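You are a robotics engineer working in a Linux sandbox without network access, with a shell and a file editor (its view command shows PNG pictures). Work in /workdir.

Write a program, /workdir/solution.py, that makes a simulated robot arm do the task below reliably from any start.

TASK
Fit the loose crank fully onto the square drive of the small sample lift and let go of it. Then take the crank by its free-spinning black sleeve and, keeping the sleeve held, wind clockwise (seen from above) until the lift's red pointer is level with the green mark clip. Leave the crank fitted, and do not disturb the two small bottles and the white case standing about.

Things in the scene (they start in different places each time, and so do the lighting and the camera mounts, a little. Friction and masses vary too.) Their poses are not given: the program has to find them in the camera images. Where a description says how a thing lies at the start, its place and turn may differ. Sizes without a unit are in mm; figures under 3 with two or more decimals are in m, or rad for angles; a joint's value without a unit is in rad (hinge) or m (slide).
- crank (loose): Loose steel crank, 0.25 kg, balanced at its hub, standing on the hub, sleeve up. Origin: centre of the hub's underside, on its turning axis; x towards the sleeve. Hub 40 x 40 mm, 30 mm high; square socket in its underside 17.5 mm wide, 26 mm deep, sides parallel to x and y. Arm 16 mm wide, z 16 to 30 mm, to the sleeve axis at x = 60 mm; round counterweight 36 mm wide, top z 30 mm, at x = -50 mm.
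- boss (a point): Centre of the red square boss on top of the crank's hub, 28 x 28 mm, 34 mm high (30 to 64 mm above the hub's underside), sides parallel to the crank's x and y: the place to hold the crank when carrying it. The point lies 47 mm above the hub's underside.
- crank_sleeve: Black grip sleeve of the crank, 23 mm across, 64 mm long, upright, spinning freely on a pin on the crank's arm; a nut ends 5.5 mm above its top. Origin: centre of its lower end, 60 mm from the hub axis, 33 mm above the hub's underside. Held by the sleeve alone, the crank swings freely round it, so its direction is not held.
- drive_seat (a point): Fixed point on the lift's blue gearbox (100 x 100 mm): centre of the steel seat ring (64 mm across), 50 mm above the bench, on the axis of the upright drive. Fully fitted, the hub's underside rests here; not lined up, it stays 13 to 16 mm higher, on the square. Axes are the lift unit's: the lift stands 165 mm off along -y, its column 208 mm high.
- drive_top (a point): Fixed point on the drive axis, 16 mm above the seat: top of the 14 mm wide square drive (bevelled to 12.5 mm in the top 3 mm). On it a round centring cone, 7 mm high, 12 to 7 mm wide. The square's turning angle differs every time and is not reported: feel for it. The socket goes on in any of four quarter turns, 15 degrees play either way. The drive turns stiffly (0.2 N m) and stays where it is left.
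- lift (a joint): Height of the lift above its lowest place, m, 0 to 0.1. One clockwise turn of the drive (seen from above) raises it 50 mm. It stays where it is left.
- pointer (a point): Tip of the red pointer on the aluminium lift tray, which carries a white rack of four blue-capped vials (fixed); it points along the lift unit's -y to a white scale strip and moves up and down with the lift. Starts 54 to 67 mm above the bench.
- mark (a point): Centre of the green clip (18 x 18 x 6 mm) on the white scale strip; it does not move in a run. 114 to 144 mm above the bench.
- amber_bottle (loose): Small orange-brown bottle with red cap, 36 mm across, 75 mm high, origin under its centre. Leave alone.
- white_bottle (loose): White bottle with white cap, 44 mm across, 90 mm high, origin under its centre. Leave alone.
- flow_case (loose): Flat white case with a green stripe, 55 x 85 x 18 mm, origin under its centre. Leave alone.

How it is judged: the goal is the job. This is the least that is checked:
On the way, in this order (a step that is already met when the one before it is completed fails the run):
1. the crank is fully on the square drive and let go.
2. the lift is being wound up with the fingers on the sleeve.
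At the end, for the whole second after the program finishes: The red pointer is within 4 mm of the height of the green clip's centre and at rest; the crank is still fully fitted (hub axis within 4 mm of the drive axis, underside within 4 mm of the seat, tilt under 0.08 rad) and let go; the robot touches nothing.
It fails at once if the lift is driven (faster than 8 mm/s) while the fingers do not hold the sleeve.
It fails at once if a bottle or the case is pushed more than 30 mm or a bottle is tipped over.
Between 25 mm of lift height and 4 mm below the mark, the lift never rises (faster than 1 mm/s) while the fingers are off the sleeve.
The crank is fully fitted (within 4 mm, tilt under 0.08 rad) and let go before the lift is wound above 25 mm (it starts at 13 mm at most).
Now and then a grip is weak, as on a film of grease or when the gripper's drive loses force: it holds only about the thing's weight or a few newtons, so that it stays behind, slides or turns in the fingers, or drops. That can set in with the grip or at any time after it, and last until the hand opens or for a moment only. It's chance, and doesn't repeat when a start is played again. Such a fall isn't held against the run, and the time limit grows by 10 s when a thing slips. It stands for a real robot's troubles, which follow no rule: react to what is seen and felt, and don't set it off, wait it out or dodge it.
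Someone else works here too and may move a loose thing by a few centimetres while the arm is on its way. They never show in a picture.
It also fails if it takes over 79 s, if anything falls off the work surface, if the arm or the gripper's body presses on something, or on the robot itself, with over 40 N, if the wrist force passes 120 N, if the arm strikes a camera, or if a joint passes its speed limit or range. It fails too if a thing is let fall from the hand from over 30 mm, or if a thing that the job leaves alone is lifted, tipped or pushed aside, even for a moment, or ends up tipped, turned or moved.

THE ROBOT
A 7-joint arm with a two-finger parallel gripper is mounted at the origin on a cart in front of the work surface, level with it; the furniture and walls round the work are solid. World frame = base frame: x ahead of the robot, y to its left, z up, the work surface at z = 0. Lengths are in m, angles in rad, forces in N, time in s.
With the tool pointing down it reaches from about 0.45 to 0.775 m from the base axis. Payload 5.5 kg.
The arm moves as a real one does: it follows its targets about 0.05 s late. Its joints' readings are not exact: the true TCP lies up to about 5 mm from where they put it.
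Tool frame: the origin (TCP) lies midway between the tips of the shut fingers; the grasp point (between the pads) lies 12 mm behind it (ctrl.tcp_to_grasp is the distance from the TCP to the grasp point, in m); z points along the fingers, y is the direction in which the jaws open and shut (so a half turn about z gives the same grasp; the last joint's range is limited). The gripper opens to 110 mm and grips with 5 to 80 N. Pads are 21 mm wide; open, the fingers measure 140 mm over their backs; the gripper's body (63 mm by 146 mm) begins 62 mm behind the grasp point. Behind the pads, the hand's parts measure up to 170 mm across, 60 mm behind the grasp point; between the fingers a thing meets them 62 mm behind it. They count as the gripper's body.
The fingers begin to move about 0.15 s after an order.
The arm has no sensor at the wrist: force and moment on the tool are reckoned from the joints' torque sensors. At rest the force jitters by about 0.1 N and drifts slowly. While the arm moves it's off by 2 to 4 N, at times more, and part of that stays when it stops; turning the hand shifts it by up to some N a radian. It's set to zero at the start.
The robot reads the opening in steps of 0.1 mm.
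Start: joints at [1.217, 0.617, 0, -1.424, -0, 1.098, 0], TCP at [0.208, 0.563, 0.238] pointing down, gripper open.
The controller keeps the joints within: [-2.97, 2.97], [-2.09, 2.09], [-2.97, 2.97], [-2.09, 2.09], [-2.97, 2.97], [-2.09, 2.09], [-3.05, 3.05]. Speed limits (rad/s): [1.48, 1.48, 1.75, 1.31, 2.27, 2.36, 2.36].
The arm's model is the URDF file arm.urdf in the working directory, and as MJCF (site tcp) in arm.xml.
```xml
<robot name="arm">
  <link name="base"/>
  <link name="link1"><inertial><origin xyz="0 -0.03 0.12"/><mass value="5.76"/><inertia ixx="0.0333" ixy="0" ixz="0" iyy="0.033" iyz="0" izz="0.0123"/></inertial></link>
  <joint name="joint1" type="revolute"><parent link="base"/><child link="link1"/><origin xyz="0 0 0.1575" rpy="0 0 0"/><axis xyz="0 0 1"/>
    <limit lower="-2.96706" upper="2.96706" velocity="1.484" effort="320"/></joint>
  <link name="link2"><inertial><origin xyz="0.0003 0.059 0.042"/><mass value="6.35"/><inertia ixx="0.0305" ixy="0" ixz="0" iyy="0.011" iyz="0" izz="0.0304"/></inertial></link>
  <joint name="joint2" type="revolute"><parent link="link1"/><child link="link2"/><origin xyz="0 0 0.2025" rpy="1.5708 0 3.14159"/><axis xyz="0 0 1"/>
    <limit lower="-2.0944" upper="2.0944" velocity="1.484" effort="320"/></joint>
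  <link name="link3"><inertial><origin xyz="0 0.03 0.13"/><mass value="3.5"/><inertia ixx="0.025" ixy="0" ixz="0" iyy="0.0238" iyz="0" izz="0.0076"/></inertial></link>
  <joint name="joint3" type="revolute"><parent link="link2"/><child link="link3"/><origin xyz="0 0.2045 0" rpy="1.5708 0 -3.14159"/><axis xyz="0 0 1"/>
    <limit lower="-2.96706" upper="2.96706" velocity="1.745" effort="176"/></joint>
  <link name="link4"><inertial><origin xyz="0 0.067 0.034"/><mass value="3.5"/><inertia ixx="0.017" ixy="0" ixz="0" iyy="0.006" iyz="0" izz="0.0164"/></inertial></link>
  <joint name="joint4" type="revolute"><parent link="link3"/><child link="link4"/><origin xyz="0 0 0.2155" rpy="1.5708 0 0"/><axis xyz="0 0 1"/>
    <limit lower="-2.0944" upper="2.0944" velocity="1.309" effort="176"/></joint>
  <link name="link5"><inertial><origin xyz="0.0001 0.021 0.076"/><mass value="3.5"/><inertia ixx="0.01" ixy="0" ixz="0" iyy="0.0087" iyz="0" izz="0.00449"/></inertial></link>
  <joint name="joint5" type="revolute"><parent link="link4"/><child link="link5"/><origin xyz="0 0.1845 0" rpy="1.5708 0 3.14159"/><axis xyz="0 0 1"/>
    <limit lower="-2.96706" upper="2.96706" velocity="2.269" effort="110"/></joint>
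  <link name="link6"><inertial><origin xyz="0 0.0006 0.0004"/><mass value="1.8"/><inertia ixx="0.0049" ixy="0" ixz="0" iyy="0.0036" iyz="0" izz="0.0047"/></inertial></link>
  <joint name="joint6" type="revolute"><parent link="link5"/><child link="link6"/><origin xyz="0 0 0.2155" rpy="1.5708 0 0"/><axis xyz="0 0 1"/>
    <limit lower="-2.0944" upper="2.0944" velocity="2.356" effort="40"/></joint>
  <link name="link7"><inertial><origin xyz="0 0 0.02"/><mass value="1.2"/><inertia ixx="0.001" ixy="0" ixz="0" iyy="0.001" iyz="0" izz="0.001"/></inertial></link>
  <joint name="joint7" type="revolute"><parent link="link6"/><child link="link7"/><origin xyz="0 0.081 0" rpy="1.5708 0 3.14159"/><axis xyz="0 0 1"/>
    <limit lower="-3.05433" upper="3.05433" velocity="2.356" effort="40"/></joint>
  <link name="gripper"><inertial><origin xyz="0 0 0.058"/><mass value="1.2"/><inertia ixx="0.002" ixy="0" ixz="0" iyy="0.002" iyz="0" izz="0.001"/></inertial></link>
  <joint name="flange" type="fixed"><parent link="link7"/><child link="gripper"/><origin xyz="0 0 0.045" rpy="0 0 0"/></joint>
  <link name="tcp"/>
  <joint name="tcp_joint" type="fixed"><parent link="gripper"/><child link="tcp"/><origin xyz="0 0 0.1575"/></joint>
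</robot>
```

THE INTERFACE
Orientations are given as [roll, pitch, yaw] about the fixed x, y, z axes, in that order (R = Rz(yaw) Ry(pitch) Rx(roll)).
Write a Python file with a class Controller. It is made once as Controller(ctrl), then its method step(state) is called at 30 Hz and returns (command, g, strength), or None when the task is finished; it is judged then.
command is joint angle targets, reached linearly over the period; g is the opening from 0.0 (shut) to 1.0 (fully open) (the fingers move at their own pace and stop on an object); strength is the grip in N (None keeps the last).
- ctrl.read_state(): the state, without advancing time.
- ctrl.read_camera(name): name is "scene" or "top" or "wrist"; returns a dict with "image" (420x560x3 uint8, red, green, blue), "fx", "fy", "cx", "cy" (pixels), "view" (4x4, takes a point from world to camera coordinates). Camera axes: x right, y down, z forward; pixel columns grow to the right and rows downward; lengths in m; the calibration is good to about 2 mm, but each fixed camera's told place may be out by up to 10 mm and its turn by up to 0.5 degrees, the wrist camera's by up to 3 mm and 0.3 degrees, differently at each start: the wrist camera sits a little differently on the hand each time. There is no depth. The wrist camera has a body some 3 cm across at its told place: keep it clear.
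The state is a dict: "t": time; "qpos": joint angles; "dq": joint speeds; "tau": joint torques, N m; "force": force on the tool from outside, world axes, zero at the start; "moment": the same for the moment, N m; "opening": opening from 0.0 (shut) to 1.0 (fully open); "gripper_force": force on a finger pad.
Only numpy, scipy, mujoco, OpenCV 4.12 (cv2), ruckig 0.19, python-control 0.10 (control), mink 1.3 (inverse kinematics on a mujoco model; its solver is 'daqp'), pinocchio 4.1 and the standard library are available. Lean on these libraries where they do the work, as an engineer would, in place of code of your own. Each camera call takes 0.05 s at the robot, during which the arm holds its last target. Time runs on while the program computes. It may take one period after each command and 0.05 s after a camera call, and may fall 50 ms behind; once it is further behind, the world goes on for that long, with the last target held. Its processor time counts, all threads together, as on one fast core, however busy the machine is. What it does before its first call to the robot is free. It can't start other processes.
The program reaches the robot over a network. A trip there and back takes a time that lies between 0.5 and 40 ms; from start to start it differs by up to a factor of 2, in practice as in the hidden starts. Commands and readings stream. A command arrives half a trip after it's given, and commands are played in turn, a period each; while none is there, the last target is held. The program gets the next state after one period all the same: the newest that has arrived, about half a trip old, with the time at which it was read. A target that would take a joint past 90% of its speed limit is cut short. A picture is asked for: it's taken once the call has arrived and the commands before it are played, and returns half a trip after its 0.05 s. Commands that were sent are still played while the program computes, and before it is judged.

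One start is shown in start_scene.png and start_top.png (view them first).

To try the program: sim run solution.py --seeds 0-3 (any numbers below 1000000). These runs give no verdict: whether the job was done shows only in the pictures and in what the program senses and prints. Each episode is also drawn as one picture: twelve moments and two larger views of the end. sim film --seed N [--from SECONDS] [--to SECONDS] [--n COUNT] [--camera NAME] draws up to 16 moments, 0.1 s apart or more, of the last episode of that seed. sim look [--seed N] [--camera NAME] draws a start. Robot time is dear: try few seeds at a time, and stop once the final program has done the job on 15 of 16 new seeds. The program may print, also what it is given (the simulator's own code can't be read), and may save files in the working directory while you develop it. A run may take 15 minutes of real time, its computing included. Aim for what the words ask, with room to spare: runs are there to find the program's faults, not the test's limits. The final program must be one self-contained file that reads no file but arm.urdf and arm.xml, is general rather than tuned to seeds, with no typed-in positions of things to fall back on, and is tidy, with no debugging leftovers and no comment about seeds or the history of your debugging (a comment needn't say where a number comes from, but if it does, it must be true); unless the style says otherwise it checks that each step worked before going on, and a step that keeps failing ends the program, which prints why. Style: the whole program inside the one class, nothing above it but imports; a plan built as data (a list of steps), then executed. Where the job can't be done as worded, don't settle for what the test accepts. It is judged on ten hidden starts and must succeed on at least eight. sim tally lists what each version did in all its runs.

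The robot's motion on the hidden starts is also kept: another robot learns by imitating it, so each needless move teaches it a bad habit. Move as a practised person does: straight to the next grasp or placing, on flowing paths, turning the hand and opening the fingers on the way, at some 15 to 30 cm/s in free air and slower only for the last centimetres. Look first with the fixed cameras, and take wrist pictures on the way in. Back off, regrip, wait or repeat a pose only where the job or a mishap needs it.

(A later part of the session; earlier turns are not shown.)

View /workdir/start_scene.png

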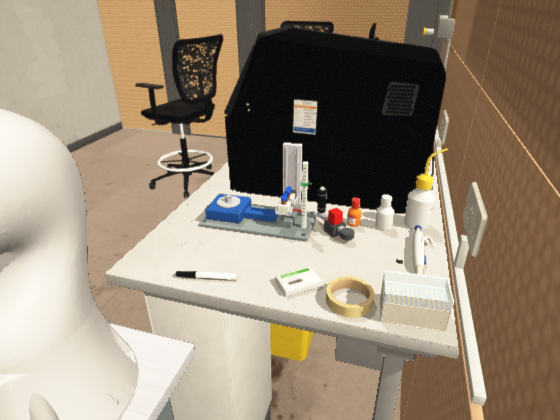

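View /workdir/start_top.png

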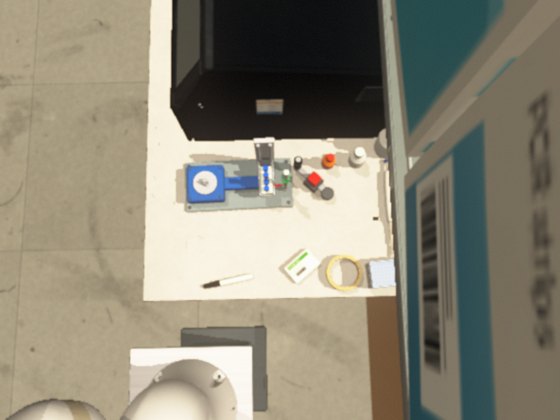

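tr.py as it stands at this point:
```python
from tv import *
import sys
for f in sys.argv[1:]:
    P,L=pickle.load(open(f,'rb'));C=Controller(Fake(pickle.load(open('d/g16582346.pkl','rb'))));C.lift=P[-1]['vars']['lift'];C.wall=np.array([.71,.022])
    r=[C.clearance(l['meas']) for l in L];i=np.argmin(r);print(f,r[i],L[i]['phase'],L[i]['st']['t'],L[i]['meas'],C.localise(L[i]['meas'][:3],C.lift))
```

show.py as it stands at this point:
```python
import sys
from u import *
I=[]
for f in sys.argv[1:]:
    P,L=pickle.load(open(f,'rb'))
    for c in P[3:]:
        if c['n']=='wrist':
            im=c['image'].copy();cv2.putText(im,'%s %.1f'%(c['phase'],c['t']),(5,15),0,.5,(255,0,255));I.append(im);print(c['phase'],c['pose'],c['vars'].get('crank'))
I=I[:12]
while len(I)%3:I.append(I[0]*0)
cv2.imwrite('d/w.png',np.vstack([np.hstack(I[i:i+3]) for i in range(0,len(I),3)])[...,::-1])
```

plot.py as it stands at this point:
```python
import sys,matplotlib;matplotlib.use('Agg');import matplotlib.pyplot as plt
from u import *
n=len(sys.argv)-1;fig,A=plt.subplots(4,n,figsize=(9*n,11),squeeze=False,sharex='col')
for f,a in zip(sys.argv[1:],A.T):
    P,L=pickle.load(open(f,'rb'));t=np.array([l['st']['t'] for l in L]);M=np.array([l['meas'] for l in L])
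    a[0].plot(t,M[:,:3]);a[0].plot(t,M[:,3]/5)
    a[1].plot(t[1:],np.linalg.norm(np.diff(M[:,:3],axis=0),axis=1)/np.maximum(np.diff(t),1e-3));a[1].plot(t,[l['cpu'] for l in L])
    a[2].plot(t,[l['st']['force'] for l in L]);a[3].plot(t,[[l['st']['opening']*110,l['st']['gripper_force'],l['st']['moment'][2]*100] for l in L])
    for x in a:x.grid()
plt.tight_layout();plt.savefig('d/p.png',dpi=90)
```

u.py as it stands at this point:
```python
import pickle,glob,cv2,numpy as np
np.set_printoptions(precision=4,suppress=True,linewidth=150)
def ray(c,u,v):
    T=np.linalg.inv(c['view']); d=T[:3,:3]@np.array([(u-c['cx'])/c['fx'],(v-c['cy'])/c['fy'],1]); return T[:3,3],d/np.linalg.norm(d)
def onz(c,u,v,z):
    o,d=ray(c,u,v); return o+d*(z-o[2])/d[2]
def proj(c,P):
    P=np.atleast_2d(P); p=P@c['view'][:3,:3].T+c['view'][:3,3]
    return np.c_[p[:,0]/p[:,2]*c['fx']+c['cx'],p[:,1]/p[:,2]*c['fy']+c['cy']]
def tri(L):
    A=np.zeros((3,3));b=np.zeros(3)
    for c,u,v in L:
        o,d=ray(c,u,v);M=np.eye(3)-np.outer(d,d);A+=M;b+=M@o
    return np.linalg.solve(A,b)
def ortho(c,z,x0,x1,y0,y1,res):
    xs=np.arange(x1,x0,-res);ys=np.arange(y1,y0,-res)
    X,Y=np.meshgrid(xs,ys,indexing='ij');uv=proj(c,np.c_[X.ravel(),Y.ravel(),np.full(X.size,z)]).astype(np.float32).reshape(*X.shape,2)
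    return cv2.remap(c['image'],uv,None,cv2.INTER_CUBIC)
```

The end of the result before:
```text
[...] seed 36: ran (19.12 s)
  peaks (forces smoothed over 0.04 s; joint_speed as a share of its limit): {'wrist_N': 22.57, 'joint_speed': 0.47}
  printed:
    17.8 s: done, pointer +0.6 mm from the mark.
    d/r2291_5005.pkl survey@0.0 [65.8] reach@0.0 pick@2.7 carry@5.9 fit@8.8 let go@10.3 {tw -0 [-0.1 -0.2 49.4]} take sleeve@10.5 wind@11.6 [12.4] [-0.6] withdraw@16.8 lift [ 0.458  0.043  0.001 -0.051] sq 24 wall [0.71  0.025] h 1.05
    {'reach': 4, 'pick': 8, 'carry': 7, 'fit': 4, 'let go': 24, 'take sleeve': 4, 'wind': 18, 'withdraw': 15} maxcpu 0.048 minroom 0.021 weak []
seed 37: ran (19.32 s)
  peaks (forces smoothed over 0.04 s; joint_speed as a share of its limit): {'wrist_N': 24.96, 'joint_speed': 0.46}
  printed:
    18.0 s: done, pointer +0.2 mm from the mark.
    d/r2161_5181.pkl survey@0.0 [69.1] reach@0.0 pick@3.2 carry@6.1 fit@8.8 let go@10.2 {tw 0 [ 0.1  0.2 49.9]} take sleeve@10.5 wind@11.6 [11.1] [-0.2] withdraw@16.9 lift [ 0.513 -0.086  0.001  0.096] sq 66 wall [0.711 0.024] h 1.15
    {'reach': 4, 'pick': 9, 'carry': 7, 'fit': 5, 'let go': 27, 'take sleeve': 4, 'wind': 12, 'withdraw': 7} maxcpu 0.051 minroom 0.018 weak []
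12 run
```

```bash
cd /workdir; python tr.py d/r2061_5108.pkl d/r2538_5062.pkl d/r2219_5049.pkl; python show.py d/r2219_5049.pkl; python plot.py d/r2061_5108.pkl d/r2219_5049.pkl; python show.py d/r2061_5108.pkl d/r2538_5062.pkl; python show.py d/r2219_5049.pkl >/dev/null;  sim film --seed 35 --from 4.2 --to 7.2 --n 16 --camera wrist; python -c "
from u import *
P,L=pickle.load(open('d/r2219_5049.pkl','rb'))
for l in L:
  if 4.6<l['st']['t']<5.7: print(round(l['st']['t'],2),l['pose'],l['meas'],l['st']['force'].round(1),l['st']['moment'].round(2))
P,L=pickle.load(open('d/r2102_5001.pkl','rb'))
for l in L:
  if 5.3<l['st']['t']<7: print(round(l['st']['t'],2),l['phase'],l['pose'][2].round(4),l['st']['opening'].round(3)if 0 else round(l['st']['opening']*110,1),round(l['st']['gripper_force'],1))"
```

View /workdir/d/p.png

View /workdir/d/w.png

```text
d/r2061_5108.pkl 0.004658655642417797 pick 5.4167 [ 0.4539 -0.2701  0.1273 -0.2851] [ 0.0089 -0.2919  0.1267]
d/r2538_5062.pkl 0.005753616843137244 pick 5.175 [ 0.6079 -0.3027  0.127  -0.1863] [ 0.1733 -0.2559  0.1263]
d/r2219_5049.pkl 0.002595672830643325 find crank 5.85 [ 0.6187 -0.2701  0.053   2.5616] [ 0.1481 -0.2226  0.0517]
reach [ 0.4621 -0.0847  0.2352  2.2155] [ 0.6192 -0.2436 -0.      2.5831]
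pick [ 0.6135 -0.2426  0.1713  2.572 ] [ 0.6183 -0.2474 -0.      2.5831]
find crank [ 0.619  -0.2702  0.13    2.5616] [ 0.619  -0.2702 -0.      2.5616]
pick [ 0.6195 -0.2698  0.1702  2.5651] [ 0.6196 -0.2697  0.0001  2.5654]
pick [ 0.6192 -0.2698  0.0376  2.5605] [ 0.6192 -0.2698  0.0001  2.5605]
carry [ 0.4251 -0.0857  0.1352  1.6232] [ 0.6198 -0.2692  0.0013  2.5606]
let go [ 0.4251 -0.0857  0.0859  1.6232] [ 0.4251 -0.0858  0.0513  1.6232]
find sleeve [ 0.4266 -0.1158  0.1875  1.6232] [ 0.4251 -0.0856  0.0507  1.6337]
find sleeve [ 0.4266 -0.1158  0.1875  1.6232] [ 0.426  -0.0859  0.0513  3.4325]
find sleeve [ 0.4266 -0.1158  0.1875  1.6232] [ 0.4256 -0.0858  0.051   2.8987]
reach [0.4406 0.0181 0.2352 1.2202] [ 0.4577 -0.2454 -0.      5.9341]
pick [ 0.4544 -0.2592  0.1713  1.2217] [ 0.4546 -0.268  -0.      5.9341]
pick [ 0.453  -0.2649  0.0375 -1.9052] [ 0.453  -0.2649 -0.      5.9488]
carry [ 0.472   0.021   0.1363 -1.1519] [ 0.4535 -0.2647  0.0007  5.9525]
let go [ 0.472   0.021   0.0865 -1.1519] [0.4719 0.0213 0.0507 0.4189]
reach [ 0.4523 -0.0318  0.2352  0.6788] [ 0.6035 -0.2947 -0.      0.4189]
pick [ 0.5981 -0.292   0.168   0.4253] [ 0.6019 -0.2986 -0.      0.4189]
pick [ 0.6192 -0.2949  0.0375 -2.7101] [ 0.6192 -0.2949 -0.      0.4315]
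carry [ 0.4697 -0.0273  0.135  -1.0996] [ 0.6198 -0.2941  0.0007  0.4336]
let go [ 0.4697 -0.0273  0.0857 -1.0996] [ 0.4692 -0.0265  0.0507 -4.2412]
picture: /workdir/pics/part_1_35.png
4.62 [ 0.6187 -0.2608  0.1334  2.5703] [ 0.6179 -0.2512  0.1474  2.5772] [1.1 3.4 1.2] [ 0.43 -0.24  0.16]
4.65 [ 0.6188 -0.2638  0.1283  2.5675] [ 0.6183 -0.2544  0.1419  2.5756] [1.4 2.9 0.5] [ 0.36 -0.26  0.14]
4.68 [ 0.6188 -0.266   0.123   2.5655] [ 0.6186 -0.258   0.1367  2.5728] [2.  2.5 1.5] [ 0.37 -0.47  0.23]
4.72 [ 0.6189 -0.2676  0.1176  2.564 ] [ 0.6187 -0.2616  0.1317  2.5696] [2.2 0.6 2.2] [ 0.19 -0.46  0.22]
4.75 [ 0.6189 -0.2687  0.1121  2.563 ] [ 0.6188 -0.2645  0.1266  2.5669] [ 0.7 -1.1  1.9] [-0.06 -0.19  0.08]
4.78 [ 0.619  -0.2695  0.1063  2.5622] [ 0.6188 -0.2666  0.1213  2.5648] [0.3 0.5 1.8] [ 0.2  -0.11  0.1 ]
4.82 [ 0.619  -0.27    0.1001  2.5618] [ 0.6189 -0.2681  0.1159  2.5635] [1.5 1.2 2.3] [ 0.22 -0.38  0.2 ]
4.85 [ 0.619  -0.2702  0.0937  2.5616] [ 0.6189 -0.2692  0.1103  2.5625] [0.9 0.6 1.6] [ 0.12 -0.28  0.14]
4.88 [ 0.619  -0.2702  0.0872  2.5616] [ 0.619  -0.2698  0.1044  2.5619] [1.5 1.5 3. ] [ 0.22 -0.38  0.19]
4.92 [ 0.619  -0.2702  0.0808  2.5616] [ 0.619  -0.2702  0.0981  2.5616] [0.8 1.9 1.4] [ 0.37 -0.14  0.12]
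4.95 [ 0.619  -0.2702  0.0748  2.5616] [ 0.619  -0.2703  0.0917  2.5615] [2.1 1.3 1.4] [ 0.18 -0.48  0.21]
4.98 [ 0.619  -0.2702  0.0693  2.5616] [ 0.619  -0.2703  0.0852  2.5615] [1.3 0.4 1.6] [-0.07 -0.33  0.1 ]
5.02 [ 0.619  -0.2702  0.0645  2.5616] [ 0.619  -0.2702  0.079   2.5615] [2.  1.1 0.9] [ 0.11 -0.43  0.19]
5.05 [ 0.619  -0.2702  0.0603  2.5616] [ 0.6189 -0.2702  0.0731  2.5616] [1.7 1.7 1.5] [ 0.21 -0.37  0.16]
5.08 [ 0.619  -0.2702  0.0568  2.5616] [ 0.6189 -0.2701  0.0677  2.5616] [1.9 0.9 0.8] [ 0.02 -0.46  0.15]
5.12 [ 0.619  -0.2702  0.0536  2.5616] [ 0.6189 -0.2701  0.0631  2.5616] [1.4 2.3 0.7] [ 0.34 -0.28  0.15]
5.15 [ 0.619  -0.2702  0.0505  2.5616] [ 0.6188 -0.2701  0.0591  2.5616] [-0.   2.9  0.8] [ 0.44 -0.05  0.09]
5.18 [ 0.619  -0.2702  0.0476  2.5616] [ 0.6188 -0.2701  0.0556  2.5616] [2.1 2.3 0.4] [ 0.37 -0.46  0.24]
5.22 [ 0.619  -0.2702  0.0447  2.5616] [ 0.6189 -0.2701  0.0525  2.5616] [2.4 2.1 0.5] [ 0.4  -0.55  0.27]
5.25 [ 0.619  -0.2702  0.0421  2.5616] [ 0.6189 -0.2701  0.0495  2.5616] [1.8 1.2 2.5] [ 0.07 -0.45  0.19]
5.28 [ 0.619  -0.2702  0.0401  2.5616] [ 0.619  -0.2701  0.0466  2.5616] [ 1.6  5.  11.3] [ 0.48 -0.28  0.14]
5.32 [ 0.619  -0.2702  0.0387  2.5616] [ 0.6191 -0.2701  0.0441  2.5617] [2.  3.1 8.5] [ 0.28 -0.35  0.15]
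5.35 [ 0.619  -0.2702  0.0378  2.5616] [ 0.6192 -0.2701  0.0418  2.5617] [ 1.6  6.4 21.3] [ 0.42 -0.22  0.13]
5.38 [ 0.619  -0.2702  0.0373  2.5616] [ 0.6195 -0.2701  0.0403  2.5619] [ 2.9  4.7 16.4] [ 0.38 -0.23  0.07]
5.42 [ 0.619  -0.2702  0.037   2.5616] [ 0.6195 -0.2701  0.039   2.5619] [ 2.3  3.7 10.5] [ 0.28 -0.32  0.13]
5.45 [ 0.619  -0.2702  0.0369  2.5616] [ 0.6193 -0.2701  0.038   2.5618] [0.6 1.2 1. ] [ 0.08 -0.22  0.11]
5.48 [ 0.619  -0.2702  0.0368  2.5616] [ 0.619  -0.2701  0.0373  2.5617] [0.1 1.  1.7] [ 0.06 -0.13  0.07]
5.52 [ 0.619  -0.2702  0.0368  2.5616] [ 0.619  -0.2701  0.0369  2.5617] [0.5 1.7 2.2] [ 0.14 -0.2   0.09]
5.55 [ 0.619  -0.2702  0.037   2.5616] [ 0.6189 -0.2701  0.0368  2.5616] [0.6 1.8 2.4] [ 0.15 -0.24  0.09]
5.58 [ 0.619  -0.2702  0.0376  2.5616] [ 0.619  -0.2701  0.0367  2.5616] [0.5 1.5 2.4] [ 0.13 -0.18  0.08]
5.62 [ 0.619  -0.2702  0.0387  2.5616] [ 0.6189 -0.2701  0.0368  2.5616] [0.8 1.8 1.9] [ 0.21 -0.23  0.11]
5.65 [ 0.619  -0.2702  0.0406  2.5616] [ 0.6189 -0.2701  0.0372  2.5616] [0.9 1.1 1. ] [ 0.09 -0.23  0.09]
5.68 [ 0.619  -0.2702  0.0434  2.5616] [ 0.6189 -0.2701  0.0379  2.5616] [1.4 1.3 0.3] [ 0.2  -0.29  0.13]
5.31 pick 0.0375 46.0 0.0
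5.34 pick 0.0375 46.0 0.0
5.38 pick 0.0375 46.0 0.0
5.41 pick 0.0375 45.5 0.0
5.44 pick 0.0375 39.3 0.0
5.47 pick 0.0375 29.0 1.5
5.51 pick 0.0375 27.9 34.8
5.54 pick 0.0375 27.9 34.8
5.58 carry 0.0375 27.9 34.8
5.61 carry 0.0377 27.9 34.8
5.64 carry 0.0383 27.9 34.8
5.67 carry 0.0395 27.9 34.8
5.71 carry 0.0414 27.9 14.8
5.74 carry 0.0425 27.9 8.5
5.78 carry 0.0432 27.9 7.5
5.81 carry 0.0436 27.9 7.3
5.84 carry 0.0438 27.9 7.2
5.88 carry 0.044 27.9 7.2
5.91 put back 0.0428 27.9 7.2
5.94 put back 0.0416 27.9 12.0
5.97 put back 0.0416 27.9 12.0
6.01 put back 0.0416 27.9 12.0
6.04 put back 0.0416 27.9 12.0
6.08 put back 0.0416 27.9 12.0
6.11 put back 0.0416 27.9 12.0
6.14 put back 0.0416 28.4 0.0
6.17 put back 0.0416 34.6 0.0
6.21 pick 0.0416 40.4 0.0
6.24 pick 0.0414 43.2 0.0
6.28 pick 0.0408 44.6 0.0
6.31 pick 0.04 45.3 0.0
6.34 pick 0.0391 45.6 0.0
6.38 pick 0.0383 45.9 0.0
6.41 pick 0.0377 45.9 0.0
6.44 pick 0.0375 45.9 0.0
6.47 pick 0.0375 46.0 0.0
6.51 pick 0.0375 46.0 0.0
6.6 pick 0.0375 46.0 0.0
6.63 pick 0.0375 46.0 0.0
6.67 pick 0.0375 46.0 0.0
6.7 pick 0.0375 46.0 0.0
6.73 pick 0.0375 45.5 0.0
6.77 pick 0.0375 39.3 0.0
6.8 pick 0.0375 29.0 0.0
6.83 pick 0.0375 27.7 35.0
6.87 pick 0.0375 27.7 35.0
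6.9 carry 0.0375 27.7 35.0
6.93 carry 0.0377 27.7 35.0
6.97 carry 0.0383 27.7 35.0
```

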